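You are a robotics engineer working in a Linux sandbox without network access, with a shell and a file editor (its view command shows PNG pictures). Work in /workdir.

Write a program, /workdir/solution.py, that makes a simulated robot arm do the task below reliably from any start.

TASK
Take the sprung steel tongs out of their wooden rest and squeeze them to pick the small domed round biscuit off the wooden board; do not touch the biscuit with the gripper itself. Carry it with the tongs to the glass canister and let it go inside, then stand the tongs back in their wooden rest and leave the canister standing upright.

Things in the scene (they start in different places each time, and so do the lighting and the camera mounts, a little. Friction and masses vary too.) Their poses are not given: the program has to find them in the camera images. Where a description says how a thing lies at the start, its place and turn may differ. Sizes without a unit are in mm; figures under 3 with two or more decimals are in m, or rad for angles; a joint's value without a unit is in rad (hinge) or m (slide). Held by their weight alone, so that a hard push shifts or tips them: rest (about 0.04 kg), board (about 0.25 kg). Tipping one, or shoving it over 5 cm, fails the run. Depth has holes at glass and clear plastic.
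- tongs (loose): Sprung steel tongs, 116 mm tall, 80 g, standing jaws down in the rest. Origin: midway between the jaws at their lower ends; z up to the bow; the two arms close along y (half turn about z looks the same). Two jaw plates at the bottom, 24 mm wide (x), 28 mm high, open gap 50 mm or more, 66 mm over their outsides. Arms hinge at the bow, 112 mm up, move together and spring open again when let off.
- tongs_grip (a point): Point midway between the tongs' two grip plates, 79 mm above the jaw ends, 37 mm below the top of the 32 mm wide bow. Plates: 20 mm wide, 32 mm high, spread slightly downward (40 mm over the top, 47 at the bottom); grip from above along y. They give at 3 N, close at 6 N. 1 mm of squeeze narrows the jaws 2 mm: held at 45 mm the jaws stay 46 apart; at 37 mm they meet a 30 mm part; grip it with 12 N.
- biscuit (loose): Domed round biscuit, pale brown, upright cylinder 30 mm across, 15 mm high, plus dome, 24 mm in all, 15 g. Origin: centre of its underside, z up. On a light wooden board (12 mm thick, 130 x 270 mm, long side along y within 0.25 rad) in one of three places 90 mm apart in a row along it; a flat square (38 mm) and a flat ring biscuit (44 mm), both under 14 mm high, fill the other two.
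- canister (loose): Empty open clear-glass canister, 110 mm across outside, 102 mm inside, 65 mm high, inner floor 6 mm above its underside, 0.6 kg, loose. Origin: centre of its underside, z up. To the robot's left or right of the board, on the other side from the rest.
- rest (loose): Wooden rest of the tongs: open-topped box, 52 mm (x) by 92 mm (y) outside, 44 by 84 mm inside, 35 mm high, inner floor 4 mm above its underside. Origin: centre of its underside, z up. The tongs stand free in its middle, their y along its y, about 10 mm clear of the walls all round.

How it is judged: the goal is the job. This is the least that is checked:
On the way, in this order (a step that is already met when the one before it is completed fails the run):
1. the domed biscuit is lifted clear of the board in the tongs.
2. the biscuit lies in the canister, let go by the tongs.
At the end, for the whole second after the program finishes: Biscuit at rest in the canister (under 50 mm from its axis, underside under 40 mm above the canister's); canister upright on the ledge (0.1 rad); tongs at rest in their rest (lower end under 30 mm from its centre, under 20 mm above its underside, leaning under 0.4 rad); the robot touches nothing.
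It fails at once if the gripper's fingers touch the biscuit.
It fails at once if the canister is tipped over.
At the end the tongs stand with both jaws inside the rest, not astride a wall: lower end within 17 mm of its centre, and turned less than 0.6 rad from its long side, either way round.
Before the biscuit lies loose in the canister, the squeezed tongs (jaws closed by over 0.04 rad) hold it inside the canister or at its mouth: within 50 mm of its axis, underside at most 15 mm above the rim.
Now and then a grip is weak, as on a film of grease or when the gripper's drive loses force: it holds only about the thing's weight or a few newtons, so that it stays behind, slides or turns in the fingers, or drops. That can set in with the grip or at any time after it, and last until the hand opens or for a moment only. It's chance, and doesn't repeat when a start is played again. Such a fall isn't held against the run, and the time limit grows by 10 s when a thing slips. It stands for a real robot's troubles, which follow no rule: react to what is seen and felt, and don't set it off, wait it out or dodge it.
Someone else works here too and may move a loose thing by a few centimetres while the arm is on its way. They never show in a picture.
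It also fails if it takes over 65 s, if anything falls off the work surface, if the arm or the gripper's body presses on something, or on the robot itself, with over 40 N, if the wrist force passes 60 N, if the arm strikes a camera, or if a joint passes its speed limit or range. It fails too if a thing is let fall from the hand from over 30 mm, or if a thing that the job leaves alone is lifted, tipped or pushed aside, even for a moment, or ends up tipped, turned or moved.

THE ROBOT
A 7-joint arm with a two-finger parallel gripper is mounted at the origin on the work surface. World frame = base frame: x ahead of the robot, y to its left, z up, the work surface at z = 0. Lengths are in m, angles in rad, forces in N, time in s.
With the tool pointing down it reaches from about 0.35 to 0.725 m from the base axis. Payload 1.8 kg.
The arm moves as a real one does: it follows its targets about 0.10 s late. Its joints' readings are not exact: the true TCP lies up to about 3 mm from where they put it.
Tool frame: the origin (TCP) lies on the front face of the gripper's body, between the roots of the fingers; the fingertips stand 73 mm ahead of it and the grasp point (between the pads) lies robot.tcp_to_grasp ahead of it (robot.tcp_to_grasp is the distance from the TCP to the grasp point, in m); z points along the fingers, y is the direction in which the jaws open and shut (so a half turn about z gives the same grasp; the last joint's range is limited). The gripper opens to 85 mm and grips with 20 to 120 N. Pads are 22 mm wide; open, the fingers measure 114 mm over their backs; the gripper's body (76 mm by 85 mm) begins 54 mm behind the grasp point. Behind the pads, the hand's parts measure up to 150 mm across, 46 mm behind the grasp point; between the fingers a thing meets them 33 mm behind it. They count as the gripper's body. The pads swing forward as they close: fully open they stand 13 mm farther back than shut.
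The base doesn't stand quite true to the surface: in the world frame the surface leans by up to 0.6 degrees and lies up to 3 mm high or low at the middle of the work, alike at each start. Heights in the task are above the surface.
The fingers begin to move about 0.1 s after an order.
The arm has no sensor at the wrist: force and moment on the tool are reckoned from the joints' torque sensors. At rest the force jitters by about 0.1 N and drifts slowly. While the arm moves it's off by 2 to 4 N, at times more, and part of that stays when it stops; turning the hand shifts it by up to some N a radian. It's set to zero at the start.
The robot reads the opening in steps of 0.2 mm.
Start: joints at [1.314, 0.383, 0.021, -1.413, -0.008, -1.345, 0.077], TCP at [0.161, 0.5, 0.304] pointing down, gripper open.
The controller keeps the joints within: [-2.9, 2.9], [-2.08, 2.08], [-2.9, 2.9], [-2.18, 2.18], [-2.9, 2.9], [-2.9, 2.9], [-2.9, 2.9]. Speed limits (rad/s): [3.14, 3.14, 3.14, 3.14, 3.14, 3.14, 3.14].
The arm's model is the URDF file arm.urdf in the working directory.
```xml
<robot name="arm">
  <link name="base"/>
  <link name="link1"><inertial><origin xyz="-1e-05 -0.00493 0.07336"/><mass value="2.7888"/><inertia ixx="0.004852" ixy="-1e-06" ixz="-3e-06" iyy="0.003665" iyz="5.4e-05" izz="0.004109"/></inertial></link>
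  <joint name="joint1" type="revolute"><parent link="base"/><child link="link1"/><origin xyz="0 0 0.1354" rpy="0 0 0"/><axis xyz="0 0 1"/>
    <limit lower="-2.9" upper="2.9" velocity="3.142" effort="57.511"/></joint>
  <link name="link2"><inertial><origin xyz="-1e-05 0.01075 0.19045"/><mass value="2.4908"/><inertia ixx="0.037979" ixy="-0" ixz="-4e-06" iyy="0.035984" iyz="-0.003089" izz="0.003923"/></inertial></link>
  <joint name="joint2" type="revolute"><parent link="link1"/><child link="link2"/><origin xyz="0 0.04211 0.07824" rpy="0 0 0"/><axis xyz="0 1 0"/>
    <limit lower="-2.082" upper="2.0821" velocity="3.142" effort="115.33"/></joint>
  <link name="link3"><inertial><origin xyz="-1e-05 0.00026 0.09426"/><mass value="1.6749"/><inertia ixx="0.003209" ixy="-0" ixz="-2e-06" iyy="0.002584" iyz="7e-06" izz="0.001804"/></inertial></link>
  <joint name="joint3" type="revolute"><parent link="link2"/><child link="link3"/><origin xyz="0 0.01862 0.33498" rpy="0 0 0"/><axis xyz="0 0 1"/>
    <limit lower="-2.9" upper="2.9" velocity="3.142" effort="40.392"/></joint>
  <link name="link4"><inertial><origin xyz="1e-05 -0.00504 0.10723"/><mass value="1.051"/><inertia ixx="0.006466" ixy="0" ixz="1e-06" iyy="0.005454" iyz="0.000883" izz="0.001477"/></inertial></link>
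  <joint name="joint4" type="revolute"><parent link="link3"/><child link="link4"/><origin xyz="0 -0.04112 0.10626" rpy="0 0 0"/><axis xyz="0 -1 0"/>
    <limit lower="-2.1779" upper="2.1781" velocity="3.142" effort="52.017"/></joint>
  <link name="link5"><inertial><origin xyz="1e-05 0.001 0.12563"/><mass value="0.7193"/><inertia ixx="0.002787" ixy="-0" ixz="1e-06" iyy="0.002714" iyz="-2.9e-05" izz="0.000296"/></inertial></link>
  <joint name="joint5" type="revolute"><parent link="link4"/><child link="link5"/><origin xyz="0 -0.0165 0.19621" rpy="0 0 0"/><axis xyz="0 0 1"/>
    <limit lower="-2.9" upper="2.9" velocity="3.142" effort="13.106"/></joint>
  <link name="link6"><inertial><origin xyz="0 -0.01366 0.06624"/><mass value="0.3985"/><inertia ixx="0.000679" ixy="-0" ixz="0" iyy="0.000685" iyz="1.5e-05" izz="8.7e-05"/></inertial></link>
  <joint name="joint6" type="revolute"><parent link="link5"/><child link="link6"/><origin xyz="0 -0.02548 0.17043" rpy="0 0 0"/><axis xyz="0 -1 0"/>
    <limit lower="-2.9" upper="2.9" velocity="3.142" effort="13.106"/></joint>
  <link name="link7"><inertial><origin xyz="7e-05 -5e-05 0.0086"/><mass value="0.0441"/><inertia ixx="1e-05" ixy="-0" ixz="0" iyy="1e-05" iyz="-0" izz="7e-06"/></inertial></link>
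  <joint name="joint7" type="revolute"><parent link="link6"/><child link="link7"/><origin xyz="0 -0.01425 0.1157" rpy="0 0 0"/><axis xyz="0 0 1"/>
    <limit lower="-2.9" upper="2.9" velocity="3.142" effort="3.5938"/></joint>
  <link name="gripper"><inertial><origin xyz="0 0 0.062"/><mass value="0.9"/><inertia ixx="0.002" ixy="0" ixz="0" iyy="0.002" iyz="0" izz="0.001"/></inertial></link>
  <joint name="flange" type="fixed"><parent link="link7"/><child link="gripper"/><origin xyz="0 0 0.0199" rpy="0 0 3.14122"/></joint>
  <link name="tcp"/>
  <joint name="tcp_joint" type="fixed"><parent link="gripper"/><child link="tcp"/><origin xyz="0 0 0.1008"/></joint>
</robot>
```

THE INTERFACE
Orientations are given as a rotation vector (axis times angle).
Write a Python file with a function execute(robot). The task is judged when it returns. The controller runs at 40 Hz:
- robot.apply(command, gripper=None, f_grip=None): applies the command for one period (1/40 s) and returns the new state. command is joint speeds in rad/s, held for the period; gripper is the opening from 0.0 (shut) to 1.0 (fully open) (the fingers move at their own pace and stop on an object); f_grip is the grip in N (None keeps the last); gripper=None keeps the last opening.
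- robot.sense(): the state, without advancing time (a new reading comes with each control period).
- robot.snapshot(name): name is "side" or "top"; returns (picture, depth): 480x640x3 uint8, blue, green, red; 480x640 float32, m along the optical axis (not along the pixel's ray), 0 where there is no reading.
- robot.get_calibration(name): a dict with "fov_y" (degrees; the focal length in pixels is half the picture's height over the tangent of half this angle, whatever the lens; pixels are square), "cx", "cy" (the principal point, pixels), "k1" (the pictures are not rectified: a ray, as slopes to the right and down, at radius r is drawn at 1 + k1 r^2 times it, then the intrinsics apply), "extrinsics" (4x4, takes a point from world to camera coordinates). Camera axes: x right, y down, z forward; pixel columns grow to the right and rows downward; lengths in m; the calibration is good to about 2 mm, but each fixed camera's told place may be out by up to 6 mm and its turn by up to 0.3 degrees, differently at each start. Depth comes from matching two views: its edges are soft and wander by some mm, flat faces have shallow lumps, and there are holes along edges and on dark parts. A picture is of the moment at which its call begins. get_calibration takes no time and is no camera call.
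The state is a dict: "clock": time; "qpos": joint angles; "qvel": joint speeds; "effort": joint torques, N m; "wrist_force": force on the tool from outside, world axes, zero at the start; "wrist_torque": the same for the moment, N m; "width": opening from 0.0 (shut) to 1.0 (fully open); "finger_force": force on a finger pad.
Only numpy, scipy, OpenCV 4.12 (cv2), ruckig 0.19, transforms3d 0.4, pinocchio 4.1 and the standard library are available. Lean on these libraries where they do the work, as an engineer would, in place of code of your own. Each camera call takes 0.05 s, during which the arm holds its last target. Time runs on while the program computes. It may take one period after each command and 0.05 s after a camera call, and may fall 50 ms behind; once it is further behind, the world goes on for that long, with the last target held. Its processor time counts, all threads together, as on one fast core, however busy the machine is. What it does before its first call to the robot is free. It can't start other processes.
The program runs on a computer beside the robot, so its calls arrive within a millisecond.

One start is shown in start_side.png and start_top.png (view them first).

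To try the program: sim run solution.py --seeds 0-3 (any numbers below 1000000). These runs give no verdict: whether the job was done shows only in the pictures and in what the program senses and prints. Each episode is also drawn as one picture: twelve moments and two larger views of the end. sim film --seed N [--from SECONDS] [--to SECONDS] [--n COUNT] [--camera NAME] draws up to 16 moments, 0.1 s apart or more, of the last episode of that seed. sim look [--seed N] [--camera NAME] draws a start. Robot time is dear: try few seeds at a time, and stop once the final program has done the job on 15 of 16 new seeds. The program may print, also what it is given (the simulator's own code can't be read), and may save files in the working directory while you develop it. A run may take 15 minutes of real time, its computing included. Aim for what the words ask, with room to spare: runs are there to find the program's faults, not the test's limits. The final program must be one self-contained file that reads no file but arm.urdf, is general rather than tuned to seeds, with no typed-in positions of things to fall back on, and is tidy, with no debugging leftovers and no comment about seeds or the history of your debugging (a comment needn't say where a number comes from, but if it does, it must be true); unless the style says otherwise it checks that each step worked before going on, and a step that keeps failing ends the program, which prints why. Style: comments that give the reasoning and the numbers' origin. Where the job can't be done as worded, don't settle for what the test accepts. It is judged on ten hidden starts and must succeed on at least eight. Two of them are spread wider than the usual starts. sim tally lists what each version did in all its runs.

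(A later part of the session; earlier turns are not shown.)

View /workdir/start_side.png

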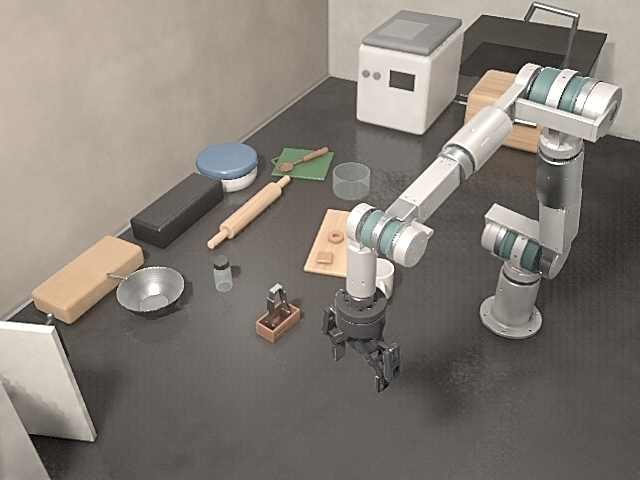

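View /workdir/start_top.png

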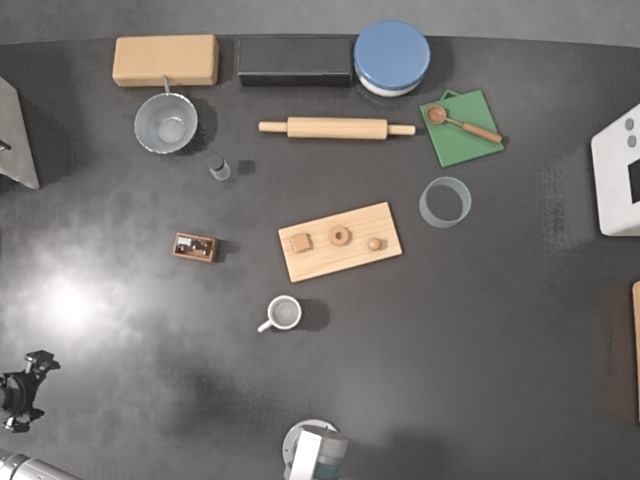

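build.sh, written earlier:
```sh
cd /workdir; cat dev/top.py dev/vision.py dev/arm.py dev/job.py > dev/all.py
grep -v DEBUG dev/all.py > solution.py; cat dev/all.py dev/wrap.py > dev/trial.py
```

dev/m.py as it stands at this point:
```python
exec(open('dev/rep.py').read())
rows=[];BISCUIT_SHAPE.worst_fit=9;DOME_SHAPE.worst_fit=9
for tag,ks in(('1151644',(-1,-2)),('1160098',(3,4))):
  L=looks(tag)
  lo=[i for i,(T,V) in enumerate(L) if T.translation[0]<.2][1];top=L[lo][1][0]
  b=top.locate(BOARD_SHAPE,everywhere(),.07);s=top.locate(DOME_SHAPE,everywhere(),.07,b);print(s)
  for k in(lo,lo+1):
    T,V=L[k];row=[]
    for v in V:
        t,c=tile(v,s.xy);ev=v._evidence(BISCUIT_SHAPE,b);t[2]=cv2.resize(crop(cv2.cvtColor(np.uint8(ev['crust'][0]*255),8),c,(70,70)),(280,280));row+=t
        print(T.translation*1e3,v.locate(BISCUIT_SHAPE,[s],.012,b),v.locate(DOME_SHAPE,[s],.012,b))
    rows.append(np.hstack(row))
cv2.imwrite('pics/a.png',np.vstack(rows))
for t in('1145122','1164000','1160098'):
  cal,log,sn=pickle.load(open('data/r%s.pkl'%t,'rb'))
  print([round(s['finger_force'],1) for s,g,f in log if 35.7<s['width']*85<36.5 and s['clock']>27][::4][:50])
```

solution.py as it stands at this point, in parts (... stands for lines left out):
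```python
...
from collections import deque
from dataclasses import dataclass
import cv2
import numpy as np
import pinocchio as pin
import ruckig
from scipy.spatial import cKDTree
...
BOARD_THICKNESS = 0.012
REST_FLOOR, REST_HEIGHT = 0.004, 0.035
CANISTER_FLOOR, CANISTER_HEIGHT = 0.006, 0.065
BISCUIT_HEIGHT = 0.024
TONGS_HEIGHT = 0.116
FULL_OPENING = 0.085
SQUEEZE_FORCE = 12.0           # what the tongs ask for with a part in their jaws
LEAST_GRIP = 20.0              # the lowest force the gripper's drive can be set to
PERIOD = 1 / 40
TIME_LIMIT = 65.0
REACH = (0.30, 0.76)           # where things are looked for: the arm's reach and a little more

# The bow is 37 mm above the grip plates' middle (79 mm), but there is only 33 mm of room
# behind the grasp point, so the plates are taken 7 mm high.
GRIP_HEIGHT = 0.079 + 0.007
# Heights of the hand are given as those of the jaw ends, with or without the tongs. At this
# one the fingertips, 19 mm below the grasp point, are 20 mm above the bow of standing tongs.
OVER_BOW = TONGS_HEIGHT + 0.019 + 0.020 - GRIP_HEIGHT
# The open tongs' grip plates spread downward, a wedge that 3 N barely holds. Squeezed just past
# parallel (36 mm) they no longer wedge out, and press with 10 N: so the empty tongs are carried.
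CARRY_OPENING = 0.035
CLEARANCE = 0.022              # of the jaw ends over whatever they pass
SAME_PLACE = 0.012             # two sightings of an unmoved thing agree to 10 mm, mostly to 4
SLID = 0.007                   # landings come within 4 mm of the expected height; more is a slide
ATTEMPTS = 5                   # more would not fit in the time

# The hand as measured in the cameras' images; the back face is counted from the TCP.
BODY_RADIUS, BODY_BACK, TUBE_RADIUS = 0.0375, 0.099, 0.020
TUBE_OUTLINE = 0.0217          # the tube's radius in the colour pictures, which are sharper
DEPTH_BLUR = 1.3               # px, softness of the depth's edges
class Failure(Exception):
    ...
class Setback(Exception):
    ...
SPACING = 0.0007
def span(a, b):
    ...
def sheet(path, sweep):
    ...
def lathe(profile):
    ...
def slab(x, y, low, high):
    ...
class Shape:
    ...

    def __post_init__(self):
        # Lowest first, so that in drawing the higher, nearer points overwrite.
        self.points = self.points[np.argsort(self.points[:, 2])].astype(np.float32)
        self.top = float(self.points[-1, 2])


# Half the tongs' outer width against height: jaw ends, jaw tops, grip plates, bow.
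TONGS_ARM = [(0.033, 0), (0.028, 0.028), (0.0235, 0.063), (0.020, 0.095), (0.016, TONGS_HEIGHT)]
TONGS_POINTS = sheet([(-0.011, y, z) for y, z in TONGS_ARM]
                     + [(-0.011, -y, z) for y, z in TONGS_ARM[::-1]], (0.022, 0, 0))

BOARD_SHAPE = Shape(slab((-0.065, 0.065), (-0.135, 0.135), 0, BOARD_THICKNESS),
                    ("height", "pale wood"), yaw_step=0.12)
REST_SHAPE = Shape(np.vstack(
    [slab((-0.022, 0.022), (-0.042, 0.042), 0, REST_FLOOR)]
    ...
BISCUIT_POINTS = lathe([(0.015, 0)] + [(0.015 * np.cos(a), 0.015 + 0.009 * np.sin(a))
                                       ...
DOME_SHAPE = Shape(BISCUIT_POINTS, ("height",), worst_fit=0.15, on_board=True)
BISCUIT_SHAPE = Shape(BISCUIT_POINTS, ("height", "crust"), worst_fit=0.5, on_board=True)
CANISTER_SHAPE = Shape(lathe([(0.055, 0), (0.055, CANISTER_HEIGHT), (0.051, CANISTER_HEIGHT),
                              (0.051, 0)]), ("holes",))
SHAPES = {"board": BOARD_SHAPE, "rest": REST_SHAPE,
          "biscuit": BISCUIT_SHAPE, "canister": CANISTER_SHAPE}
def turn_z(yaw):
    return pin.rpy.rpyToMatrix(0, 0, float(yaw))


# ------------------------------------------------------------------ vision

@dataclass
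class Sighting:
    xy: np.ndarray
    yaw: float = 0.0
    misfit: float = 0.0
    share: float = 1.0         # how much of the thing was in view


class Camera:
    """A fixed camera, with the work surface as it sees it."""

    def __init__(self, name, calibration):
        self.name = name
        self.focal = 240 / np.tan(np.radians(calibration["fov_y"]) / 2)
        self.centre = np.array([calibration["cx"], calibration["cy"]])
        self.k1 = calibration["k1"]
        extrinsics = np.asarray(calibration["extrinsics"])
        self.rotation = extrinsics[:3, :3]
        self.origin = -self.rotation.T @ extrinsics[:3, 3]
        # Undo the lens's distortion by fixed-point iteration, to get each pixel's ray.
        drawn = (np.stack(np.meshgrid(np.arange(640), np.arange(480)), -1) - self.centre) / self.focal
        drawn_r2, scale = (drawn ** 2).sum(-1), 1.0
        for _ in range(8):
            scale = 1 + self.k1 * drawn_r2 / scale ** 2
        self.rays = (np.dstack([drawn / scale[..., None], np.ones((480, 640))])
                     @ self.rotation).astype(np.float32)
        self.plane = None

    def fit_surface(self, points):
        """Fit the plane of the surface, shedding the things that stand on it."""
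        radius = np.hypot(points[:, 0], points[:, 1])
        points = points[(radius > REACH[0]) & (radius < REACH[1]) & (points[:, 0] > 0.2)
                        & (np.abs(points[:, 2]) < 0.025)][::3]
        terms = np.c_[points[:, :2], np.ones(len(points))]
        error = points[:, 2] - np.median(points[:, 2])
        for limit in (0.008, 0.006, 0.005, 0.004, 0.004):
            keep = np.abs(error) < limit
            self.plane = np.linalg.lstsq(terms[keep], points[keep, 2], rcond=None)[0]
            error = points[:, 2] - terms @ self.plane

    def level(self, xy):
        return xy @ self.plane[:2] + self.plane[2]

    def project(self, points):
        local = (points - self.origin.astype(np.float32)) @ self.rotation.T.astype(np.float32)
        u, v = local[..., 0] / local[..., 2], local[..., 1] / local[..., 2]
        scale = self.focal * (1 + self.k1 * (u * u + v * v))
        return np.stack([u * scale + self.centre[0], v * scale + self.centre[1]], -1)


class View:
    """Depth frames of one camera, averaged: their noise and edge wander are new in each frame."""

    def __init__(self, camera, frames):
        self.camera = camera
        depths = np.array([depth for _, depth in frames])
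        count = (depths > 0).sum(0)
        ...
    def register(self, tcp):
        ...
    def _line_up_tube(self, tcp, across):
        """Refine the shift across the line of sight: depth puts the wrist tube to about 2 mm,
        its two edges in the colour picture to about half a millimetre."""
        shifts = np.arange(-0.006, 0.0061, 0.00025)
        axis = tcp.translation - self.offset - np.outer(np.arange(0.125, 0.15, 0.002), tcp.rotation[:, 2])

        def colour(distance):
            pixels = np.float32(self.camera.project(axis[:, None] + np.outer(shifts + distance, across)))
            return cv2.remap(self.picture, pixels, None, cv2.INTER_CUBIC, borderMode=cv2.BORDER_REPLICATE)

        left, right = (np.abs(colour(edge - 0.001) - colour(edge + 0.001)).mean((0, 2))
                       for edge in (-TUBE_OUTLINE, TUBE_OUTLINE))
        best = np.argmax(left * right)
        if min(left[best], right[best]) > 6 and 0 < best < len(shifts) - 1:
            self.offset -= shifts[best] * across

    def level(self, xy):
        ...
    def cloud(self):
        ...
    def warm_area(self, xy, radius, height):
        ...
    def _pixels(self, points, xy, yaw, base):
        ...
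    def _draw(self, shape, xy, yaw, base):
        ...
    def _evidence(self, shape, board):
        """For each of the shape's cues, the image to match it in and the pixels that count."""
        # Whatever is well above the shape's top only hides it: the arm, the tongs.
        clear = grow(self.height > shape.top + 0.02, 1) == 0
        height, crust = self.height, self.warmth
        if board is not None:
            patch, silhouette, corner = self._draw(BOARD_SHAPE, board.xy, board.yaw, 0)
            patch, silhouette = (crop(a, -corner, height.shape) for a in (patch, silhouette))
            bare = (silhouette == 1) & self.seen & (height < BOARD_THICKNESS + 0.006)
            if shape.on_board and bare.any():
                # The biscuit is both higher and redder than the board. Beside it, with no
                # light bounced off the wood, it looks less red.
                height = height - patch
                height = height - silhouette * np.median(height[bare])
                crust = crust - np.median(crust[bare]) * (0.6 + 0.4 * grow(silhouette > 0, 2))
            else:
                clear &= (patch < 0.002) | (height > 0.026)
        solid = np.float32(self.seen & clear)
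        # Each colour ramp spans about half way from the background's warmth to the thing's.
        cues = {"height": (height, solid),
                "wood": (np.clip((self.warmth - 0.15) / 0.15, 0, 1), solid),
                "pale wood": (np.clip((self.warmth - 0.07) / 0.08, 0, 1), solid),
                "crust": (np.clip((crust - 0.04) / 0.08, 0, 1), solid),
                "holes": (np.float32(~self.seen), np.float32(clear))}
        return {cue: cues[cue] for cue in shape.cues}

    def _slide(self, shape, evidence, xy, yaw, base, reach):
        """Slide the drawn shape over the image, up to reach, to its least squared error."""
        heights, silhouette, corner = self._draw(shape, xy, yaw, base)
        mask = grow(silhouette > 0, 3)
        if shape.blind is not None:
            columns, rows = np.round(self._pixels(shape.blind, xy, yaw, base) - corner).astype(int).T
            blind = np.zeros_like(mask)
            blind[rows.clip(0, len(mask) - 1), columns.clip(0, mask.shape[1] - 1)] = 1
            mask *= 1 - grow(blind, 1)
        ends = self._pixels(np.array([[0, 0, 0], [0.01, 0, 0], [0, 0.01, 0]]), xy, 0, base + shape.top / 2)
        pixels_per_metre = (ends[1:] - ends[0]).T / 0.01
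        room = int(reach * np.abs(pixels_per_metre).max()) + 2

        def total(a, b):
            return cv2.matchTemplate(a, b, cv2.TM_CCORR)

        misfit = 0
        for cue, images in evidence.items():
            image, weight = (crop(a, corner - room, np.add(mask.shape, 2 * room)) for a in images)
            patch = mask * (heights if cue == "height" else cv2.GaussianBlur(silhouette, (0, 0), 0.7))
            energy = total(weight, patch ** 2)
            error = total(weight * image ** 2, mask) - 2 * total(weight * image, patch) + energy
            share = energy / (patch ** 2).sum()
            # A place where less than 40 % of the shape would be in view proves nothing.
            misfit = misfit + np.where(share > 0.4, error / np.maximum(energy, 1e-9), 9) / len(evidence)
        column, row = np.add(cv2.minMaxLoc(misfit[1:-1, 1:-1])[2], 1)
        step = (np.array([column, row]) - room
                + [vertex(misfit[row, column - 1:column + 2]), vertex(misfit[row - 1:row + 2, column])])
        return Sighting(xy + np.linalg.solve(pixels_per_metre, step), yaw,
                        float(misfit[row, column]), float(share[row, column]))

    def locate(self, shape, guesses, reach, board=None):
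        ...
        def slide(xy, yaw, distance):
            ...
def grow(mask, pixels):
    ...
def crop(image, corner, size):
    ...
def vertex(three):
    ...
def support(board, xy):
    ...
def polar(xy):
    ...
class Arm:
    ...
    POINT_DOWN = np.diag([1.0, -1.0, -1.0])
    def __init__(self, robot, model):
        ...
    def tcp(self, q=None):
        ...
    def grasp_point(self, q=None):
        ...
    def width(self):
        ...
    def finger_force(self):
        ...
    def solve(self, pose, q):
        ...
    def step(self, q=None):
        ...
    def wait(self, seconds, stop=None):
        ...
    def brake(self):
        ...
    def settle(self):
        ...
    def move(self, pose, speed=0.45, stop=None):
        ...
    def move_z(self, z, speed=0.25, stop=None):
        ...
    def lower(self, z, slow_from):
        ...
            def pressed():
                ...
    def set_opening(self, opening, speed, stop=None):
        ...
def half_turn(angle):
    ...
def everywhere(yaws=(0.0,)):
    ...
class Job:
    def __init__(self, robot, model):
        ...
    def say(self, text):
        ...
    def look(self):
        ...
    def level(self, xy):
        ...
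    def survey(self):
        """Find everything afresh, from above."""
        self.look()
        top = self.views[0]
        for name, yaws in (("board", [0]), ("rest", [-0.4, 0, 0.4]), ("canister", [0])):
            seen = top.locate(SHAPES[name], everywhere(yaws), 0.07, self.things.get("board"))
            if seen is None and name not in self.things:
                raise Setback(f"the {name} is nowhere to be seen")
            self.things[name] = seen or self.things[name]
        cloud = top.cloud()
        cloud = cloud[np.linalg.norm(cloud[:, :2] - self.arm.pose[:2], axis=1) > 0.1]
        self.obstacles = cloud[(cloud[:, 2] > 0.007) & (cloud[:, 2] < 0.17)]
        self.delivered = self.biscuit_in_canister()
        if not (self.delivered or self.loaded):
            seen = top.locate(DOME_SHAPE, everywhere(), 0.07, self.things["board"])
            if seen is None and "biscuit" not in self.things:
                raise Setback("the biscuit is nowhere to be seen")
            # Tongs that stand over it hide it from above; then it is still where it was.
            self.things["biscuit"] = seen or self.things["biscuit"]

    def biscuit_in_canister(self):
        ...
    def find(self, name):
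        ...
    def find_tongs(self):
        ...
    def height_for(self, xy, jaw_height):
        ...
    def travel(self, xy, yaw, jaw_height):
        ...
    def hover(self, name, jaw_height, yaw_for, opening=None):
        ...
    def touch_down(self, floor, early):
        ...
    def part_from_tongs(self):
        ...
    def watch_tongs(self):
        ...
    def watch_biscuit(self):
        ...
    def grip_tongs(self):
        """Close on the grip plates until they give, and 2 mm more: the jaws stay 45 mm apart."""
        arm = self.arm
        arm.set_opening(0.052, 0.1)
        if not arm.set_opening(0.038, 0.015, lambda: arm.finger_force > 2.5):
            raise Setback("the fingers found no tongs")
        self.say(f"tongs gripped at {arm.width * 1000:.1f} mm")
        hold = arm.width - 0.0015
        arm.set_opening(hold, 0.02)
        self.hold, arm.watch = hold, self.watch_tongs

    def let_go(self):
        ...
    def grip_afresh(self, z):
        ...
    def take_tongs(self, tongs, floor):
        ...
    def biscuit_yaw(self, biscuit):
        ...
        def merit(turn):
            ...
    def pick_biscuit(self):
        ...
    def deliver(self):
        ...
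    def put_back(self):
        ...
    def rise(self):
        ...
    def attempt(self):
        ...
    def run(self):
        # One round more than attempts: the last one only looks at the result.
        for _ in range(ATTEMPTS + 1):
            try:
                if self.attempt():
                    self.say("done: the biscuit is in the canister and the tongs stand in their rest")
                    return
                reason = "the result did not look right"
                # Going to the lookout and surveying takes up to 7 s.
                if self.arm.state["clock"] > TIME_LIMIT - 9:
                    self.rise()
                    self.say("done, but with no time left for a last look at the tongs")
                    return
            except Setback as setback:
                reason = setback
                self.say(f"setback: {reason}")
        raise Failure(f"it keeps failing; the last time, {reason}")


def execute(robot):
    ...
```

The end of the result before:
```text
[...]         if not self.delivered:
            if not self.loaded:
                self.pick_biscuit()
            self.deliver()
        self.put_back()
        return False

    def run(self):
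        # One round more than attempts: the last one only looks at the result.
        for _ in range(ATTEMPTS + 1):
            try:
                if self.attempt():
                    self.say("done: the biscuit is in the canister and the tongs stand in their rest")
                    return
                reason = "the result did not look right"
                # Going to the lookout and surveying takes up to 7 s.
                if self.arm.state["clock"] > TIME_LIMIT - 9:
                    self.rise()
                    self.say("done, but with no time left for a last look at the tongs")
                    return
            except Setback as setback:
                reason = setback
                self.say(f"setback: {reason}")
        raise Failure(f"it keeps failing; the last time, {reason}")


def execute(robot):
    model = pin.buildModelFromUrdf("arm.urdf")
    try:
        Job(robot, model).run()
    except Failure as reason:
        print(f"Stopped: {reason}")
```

```bash
cd /workdir; python - <<'E'
def edit(f,*pairs):
    s=open(f).read()
    for a,b in pairs:
        assert a in s,a
        s=s.replace(a,b)
    open(f,'w').write(s)
edit('dev/top.py',("""spread downward, a wedge that 3 N barely holds. Squeezed just past
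# parallel (36 mm) they no longer wedge out, and press with 10 N: so the empty tongs are carried.""",
"""spread downward, a wedge held by only 3 N. Squeezed just past
# parallel (36 mm) they no longer wedge out and press with 10 N, so empty tongs are carried thus."""),
("come within 4 mm of the expected height; more is a slide","come within about 4 mm of the expected; more is a slide"))
edit('dev/vision.py',("Each colour ramp spans about half way from the background's warmth to the thing's.","Each colour ramp lies between the background's warmth and the thing's."),
("their noise and edge wander are new in each frame","much of their noise is new in each frame"),
("# Half the tongs' outer","# Roughly half the tongs' outer"),
("        axis = tcp.translation - self.offset - np.outer(np.arange(0.125, 0.15, 0.002), tcp.rotation[:, 2])","        behind = np.arange(0.125, 0.15, 0.002)     # the tube's lower end, which nothing hides\n        axis = tcp.translation - self.offset - np.outer(behind, tcp.rotation[:, 2])"),
("cv2.remap(self.picture, pixels, None, cv2.INTER_CUBIC, borderMode=cv2.BORDER_REPLICATE)","cv2.remap(self.picture, pixels, None, cv2.INTER_CUBIC,\n                             borderMode=cv2.BORDER_REPLICATE)"),
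("        ends = self._pixels(np.array([[0, 0, 0], [0.01, 0, 0], [0, 0.01, 0]]), xy, 0, base + shape.top / 2)","        ends = self._pixels(0.01 * np.eye(3, k=-1), xy, 0, base + shape.top / 2)   # origin, +x, +y"),
("the tube's lower end, which nothing hides","the tube's lower end, below the wrist joint"))
edit('dev/job.py',("self.delivered = self.biscuit_in_canister()",'self.delivered = "biscuit" in self.things and self.biscuit_in_canister()'),
("the jaws stay 45 mm apart","the jaws stay about 45 mm apart"),
("# One round more than attempts: the last one only looks at the result.","# One round more than attempts, as it takes a round of its own to look at the result."))
E
sh dev/build.sh; grep -n "DEBUG\|seed" solution.py; cat > dev/m.py <<'E'
exec(open('dev/rep.py').read())
for fn in sorted(glob.glob('data/r1*.pkl')):
  L=looks(fn[6:-4]);top=L[0][1][0];c=top.locate(CANISTER_SHAPE,everywhere(),.07);e=L[-1][1][0];c2=e.locate(CANISTER_SHAPE,[c],.07) or c
  print(top.warm_area(c.xy,.045,.018),e.warm_area(c2.xy,.045,.018),end=' | ')
E
python dev/m.py; echo; sim run solution.py --seeds 100-107 | sed 's/(forces smoothed.*limit)//' | grep -v printed
```

```text
0 211 | 0 195 | 0 182 | 0 0 | 0 208 | 0 181 | 0 199 | 0 226 | 0 225 | 0 212 | 0 205 | 0 228 | 0 157 | 0 218 | 
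seed 100: ran (34.77 s, 2.52 s of it while the program computed)
  peaks : {'wrist_N': 6.59, 'joint_speed': 0.31}
      7.6 s  tongs gripped at 45.2 mm
     16.1 s  biscuit lifted, squeezed to 36.1 mm with 12 N
     22.6 s  biscuit let go in the canister
     29.3 s  tongs stood in their rest
     32.5 s  done: the biscuit is in the canister and the tongs stand in their rest
seed 101: ran (37.0 s, 2.52 s of it while the program computed)
  peaks : {'wrist_N': 8.25, 'joint_speed': 0.69}
      8.6 s  tongs gripped at 45.5 mm
     17.2 s  biscuit lifted, squeezed to 36.1 mm with 12 N
     23.5 s  biscuit let go in the canister
     30.1 s  tongs stood in their rest
     34.9 s  done: the biscuit is in the canister and the tongs stand in their rest
seed 102: ran (36.68 s, 2.65 s of it while the program computed)
  peaks : {'wrist_N': 6.62, 'joint_speed': 0.36}; upsets: ['canister was moved 26 mm at 17.4 s']
      7.5 s  tongs gripped at 45.9 mm
     16.1 s  biscuit lifted, squeezed to 36.1 mm with 12 N
     19.4 s  the canister is 32 mm from where it was
     24.5 s  biscuit let go in the canister
     31.5 s  tongs stood in their rest
     34.4 s  done: the biscuit is in the canister and the tongs stand in their rest
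seed 103: ran (40.21 s, 2.71 s of it while the program computed)
  peaks : {'wrist_N': 6.1, 'joint_speed': 0.64}; upsets: ['canister was moved 18 mm at 2.5 s']
      8.8 s  tongs gripped at 45.9 mm
     17.8 s  biscuit lifted, squeezed to 36.1 mm with 12 N
     21.3 s  the canister is 21 mm from where it was
     25.9 s  biscuit let go in the canister
     32.9 s  tongs stood in their rest
     38.0 s  done: the biscuit is in the canister and the tongs stand in their rest
seed 104: ran (35.73 s, 2.52 s of it while the program computed)
  peaks : {'wrist_N': 5.26, 'joint_speed': 0.3}
      7.5 s  tongs gripped at 45.9 mm
     16.3 s  biscuit lifted, squeezed to 36.1 mm with 13 N
     23.4 s  biscuit let go in the canister
     30.6 s  tongs stood in their rest
     33.5 s  done: the biscuit is in the canister and the tongs stand in their rest
seed 105: ran (36.85 s, 2.75 s of it while the program computed)
  peaks : {'wrist_N': 4.94, 'joint_speed': 0.31}; upsets: ['canister was moved 29 mm at 17.5 s']
      7.3 s  tongs gripped at 45.5 mm
     16.0 s  biscuit lifted, squeezed to 36.1 mm with 13 N
     19.4 s  the canister is 28 mm from where it was
     24.1 s  biscuit let go in the canister
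     31.2 s  tongs stood in their rest
     34.5 s  done: the biscuit is in the canister and the tongs stand in their rest
seed 106: ran (37.72 s, 2.59 s of it while the program computed)
  peaks : {'wrist_N': 5.88, 'joint_speed': 0.62}
      8.4 s  tongs gripped at 45.9 mm
     17.2 s  biscuit lifted, squeezed to 36.1 mm with 12 N
     24.0 s  biscuit let go in the canister
     30.8 s  tongs stood in their rest
     35.5 s  done: the biscuit is in the canister and the tongs stand in their rest
seed 107: ran (34.73 s, 2.52 s of it while the program computed)
  peaks : {'wrist_N': 6.24, 'joint_speed': 0.39}
      7.3 s  tongs gripped at 45.5 mm
     16.1 s  biscuit lifted, squeezed to 36.2 mm with 13 N
     22.6 s  biscuit let go in the canister
     29.5 s  tongs stood in their rest
     32.5 s  done: the biscuit is in the canister and the tongs stand in their rest
seed 100 drawn, picture: /workdir/pics/film_58_100.png
seed 101 drawn, picture: /workdir/pics/film_58_101.png
seed 102 drawn, picture: /workdir/pics/film_58_102.png
seed 103 drawn, picture: /workdir/pics/film_58_103.png
seed 104 drawn, picture: /workdir/pics/film_58_104.png
seed 105 drawn, picture: /workdir/pics/film_58_105.png
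seed 106 drawn, picture: /workdir/pics/film_58_106.png
seed 107 drawn, picture: /workdir/pics/film_58_107.png
8 run
```

```bash
cd /workdir; sim run solution.py --seeds 108-115 | sed 's/(forces smoothed.*limit)//' | grep -v "printed\|drawn"; cat > dev/m.py <<'E'
import cv2,glob,numpy as np
t=[]
for s in range(100,116):
    I=cv2.imread(sorted(glob.glob(f'pics/film_*_{s}.png'))[-1]);a=I[675+120:675+310,110:490].copy();b=I[675+130:675+380,600+150:600+430]
    a=np.hstack([a,cv2.resize(b,(213,190))]);cv2.putText(a,str(s),(3,18),0,.6,(0,255,255),2);t.append(cv2.resize(a,None,fx=1.15,fy=1.15))
t+=[t[0]*0]*2
cv2.imwrite('pics/a.png',np.vstack([np.hstack(t[i:i+3]) for i in range(0,18,3)]))
E
python dev/m.py
```

View /workdir/pics/a.png

```text
seed 108: ran (38.05 s, 2.62 s of it while the program computed)
  peaks : {'wrist_N': 6.74, 'joint_speed': 0.3}; upsets: ['canister was moved 27 mm at 17.5 s']
      7.4 s  tongs gripped at 45.5 mm
     15.9 s  biscuit lifted, squeezed to 36.1 mm with 13 N
     20.0 s  the canister is 29 mm from where it was
     24.8 s  biscuit let go in the canister
     32.2 s  tongs stood in their rest
     35.8 s  done: the biscuit is in the canister and the tongs stand in their rest
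seed 109: ran (38.06 s, 2.43 s of it while the program computed)
  peaks : {'wrist_N': 7.11, 'joint_speed': 0.66}
      8.7 s  tongs gripped at 45.5 mm
     17.4 s  biscuit lifted, squeezed to 36.1 mm with 12 N
     23.9 s  biscuit let go in the canister
     31.0 s  tongs stood in their rest
     35.9 s  done: the biscuit is in the canister and the tongs stand in their rest
seed 110: ran (38.9 s, 2.48 s of it while the program computed)
  peaks : {'wrist_N': 6.23, 'joint_speed': 0.68}
      8.5 s  tongs gripped at 46.3 mm
     17.9 s  biscuit lifted, squeezed to 36.2 mm with 13 N
     24.6 s  biscuit let go in the canister
     31.9 s  tongs stood in their rest
     36.7 s  done: the biscuit is in the canister and the tongs stand in their rest
seed 111: ran (34.81 s, 2.48 s of it while the program computed)
  peaks : {'wrist_N': 6.51, 'joint_speed': 0.37}
      7.2 s  tongs gripped at 45.9 mm
     16.5 s  biscuit lifted, squeezed to 36.2 mm with 13 N
     23.0 s  biscuit let go in the canister
     29.8 s  tongs stood in their rest
     32.7 s  done: the biscuit is in the canister and the tongs stand in their rest
seed 112: ran (35.37 s, 2.52 s of it while the program computed)
  peaks : {'wrist_N': 4.68, 'joint_speed': 0.29}
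      7.5 s  tongs gripped at 45.9 mm
     16.6 s  biscuit lifted, squeezed to 36.1 mm with 13 N
     23.2 s  biscuit let go in the canister
     30.4 s  tongs stood in their rest
     33.1 s  done: the biscuit is in the canister and the tongs stand in their rest
seed 113: ran (34.58 s, 2.41 s of it while the program computed)
  peaks : {'wrist_N': 5.87, 'joint_speed': 0.34}
      7.1 s  tongs gripped at 45.2 mm
     15.8 s  biscuit lifted, squeezed to 36.1 mm with 12 N
     22.5 s  biscuit let go in the canister
     29.6 s  tongs stood in their rest
     32.4 s  done: the biscuit is in the canister and the tongs stand in their rest
seed 114: ran (38.26 s, 2.73 s of it while the program computed)
  peaks : {'wrist_N': 8.34, 'joint_speed': 0.6}
      8.5 s  tongs gripped at 45.5 mm
     17.3 s  biscuit lifted, squeezed to 36.1 mm with 12 N
     24.0 s  biscuit let go in the canister
     31.2 s  tongs stood in their rest
     35.9 s  done: the biscuit is in the canister and the tongs stand in their rest
seed 115: ran (38.53 s, 2.53 s of it while the program computed)
  peaks : {'wrist_N': 8.85, 'joint_speed': 0.66}
      8.7 s  tongs gripped at 45.2 mm
     17.6 s  biscuit lifted, squeezed to 36.1 mm with 13 N
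     24.1 s  biscuit let go in the canister
     31.3 s  tongs stood in their rest
     36.3 s  done: the biscuit is in the canister and the tongs stand in their rest
8 run
```

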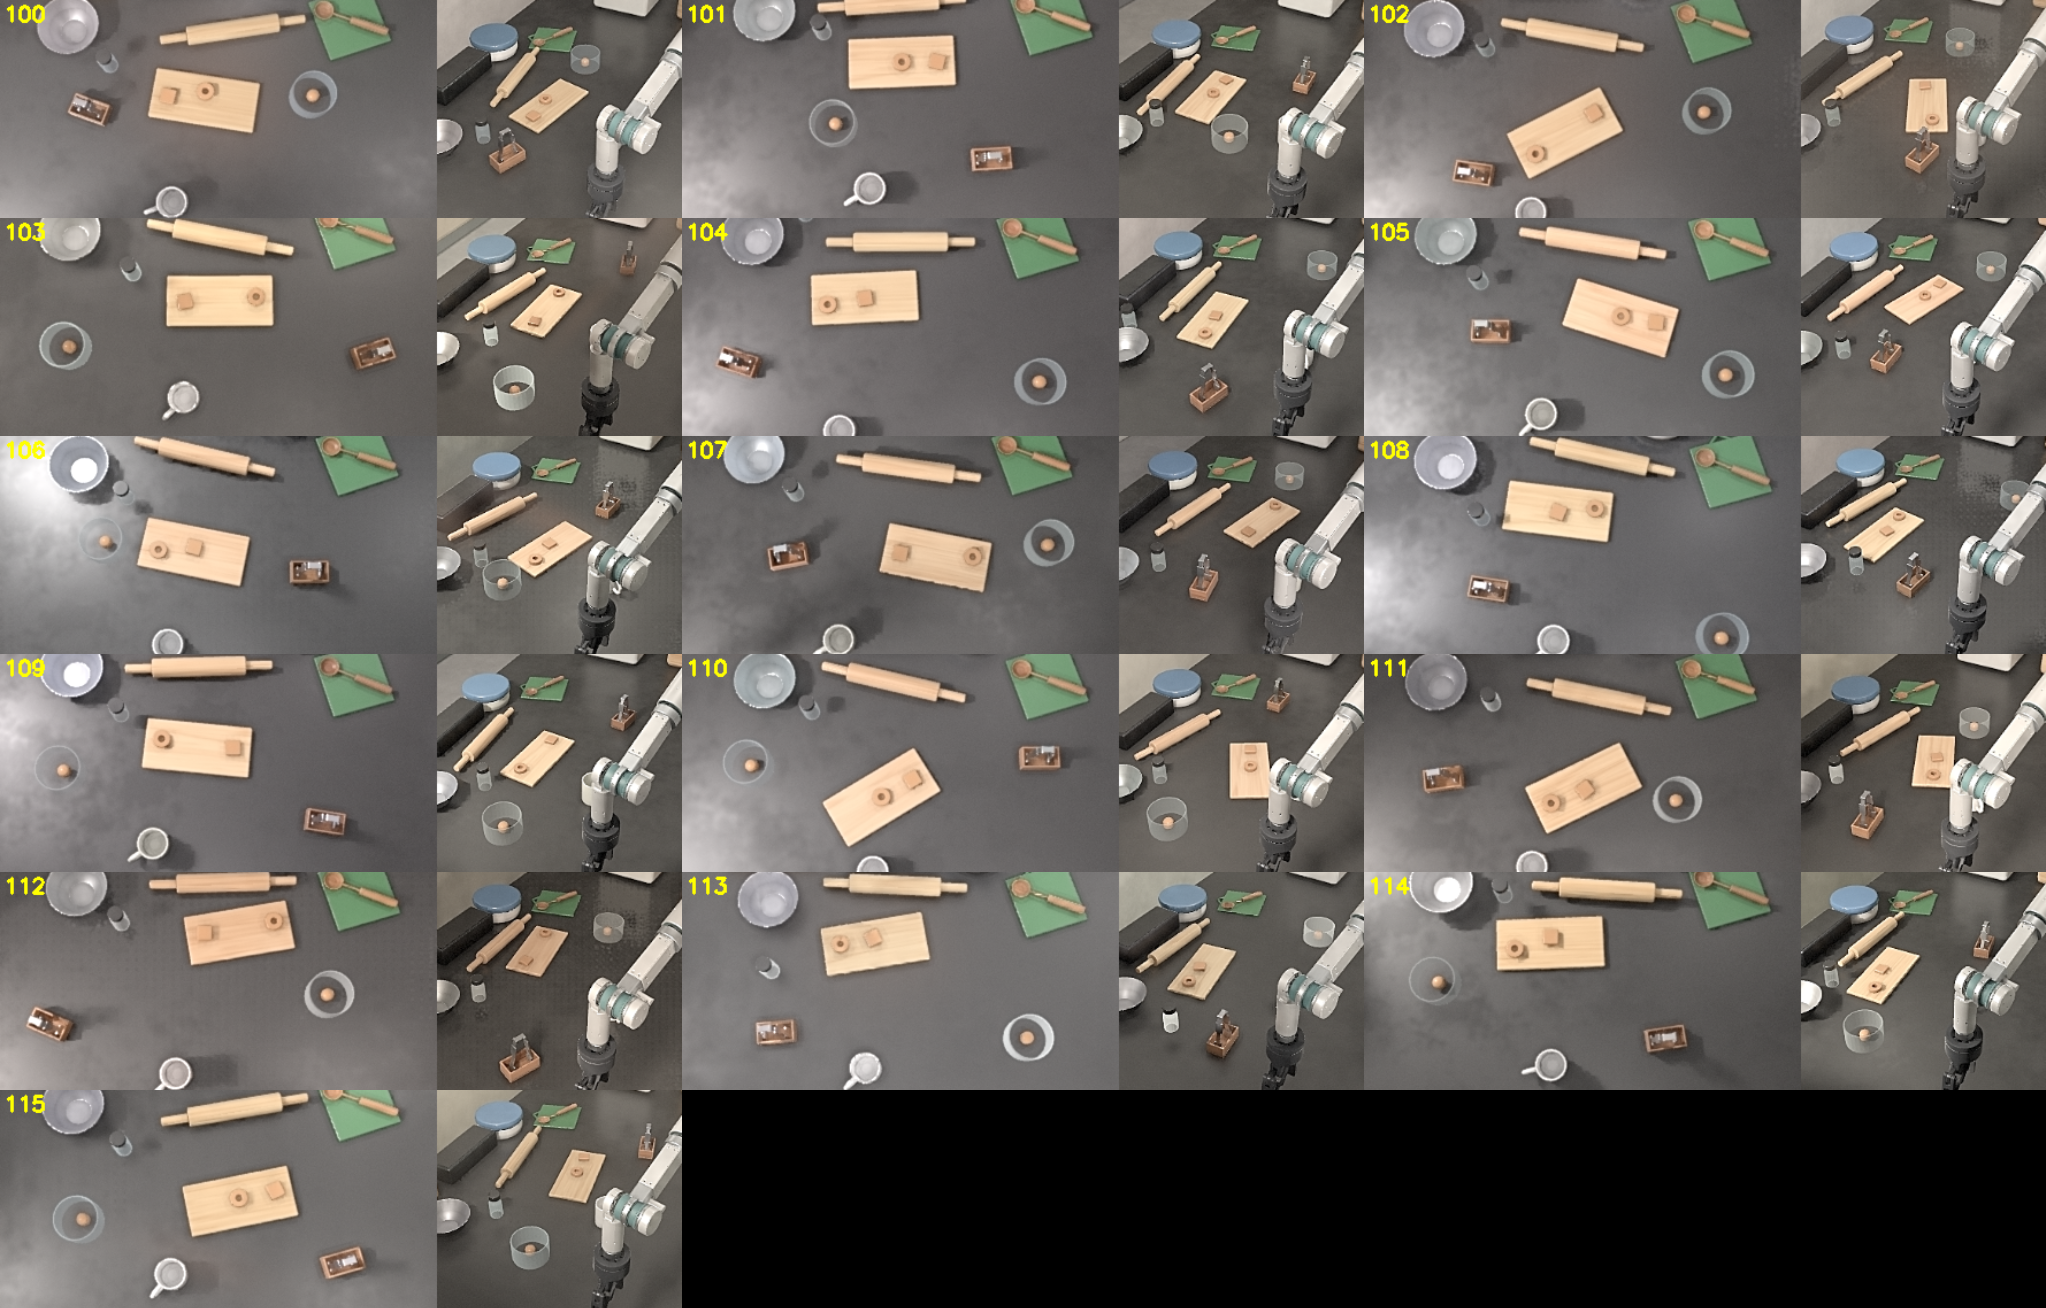

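```bash
cd /workdir; sim tally | cut -c1-260; grep -n "open(\|DEBUG\|seed" solution.py; wc -l solution.py
```

```text
version 1, dev/grab.py: 1 runs, on seeds 0; peak wrist force 1 N, highest fall 0 mm, largest shift of a thing to be left alone 0 mm
version 2, dev/grab.py: 11 runs, on seeds 1-11; peak wrist force 1 N, highest fall 0 mm, largest shift of a thing to be left alone 0 mm
version 3, dev/exp1.py: 1 runs, on seeds 0; peak wrist force 15 N, highest fall 1 mm, largest shift of a thing to be left alone 0 mm
version 4, dev/trial.py: 4 runs, on seeds 0-3; peak wrist force 10 N, highest fall 0 mm, largest shift of a thing to be left alone 0 mm
version 5, dev/trial.py: 8 runs, on seeds 4-11; peak wrist force 8 N, highest fall 0 mm, largest shift of a thing to be left alone 0 mm
version 6, dev/trial.py: 8 runs, on seeds 7-8,12-17; peak wrist force 9 N, highest fall 0 mm, largest shift of a thing to be left alone 0 mm
version 7, dev/inject.py: 6 runs, on seeds 4,6,8,11,15,17; peak wrist force 8 N, highest fall 60 mm, largest shift of a thing to be left alone 67 mm
version 8, dev/inject.py: 4 runs, on seeds 4,8,11,17; peak wrist force 7 N, highest fall 18 mm, largest shift of a thing to be left alone 0 mm
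version 9, dev/curve.py: 2 runs, on seeds 18-19; peak wrist force 8 N, highest fall 0 mm, largest shift of a thing to be left alone 0 mm
version 10, dev/inject.py: 4 runs, on seeds 12-13,15,17; peak wrist force 8 N, highest fall 58 mm, largest shift of a thing to be left alone 0 mm
version 11, dev/inject.py: 1 runs, on seeds 17; peak wrist force 8 N, highest fall 44 mm, largest shift of a thing to be left alone 0 mm
version 12, solution.py as it stands: 16 runs, on seeds 100-115; peak wrist force 9 N, highest fall 0 mm, largest shift of a thing to be left alone 0 mm
894 solution.py
```

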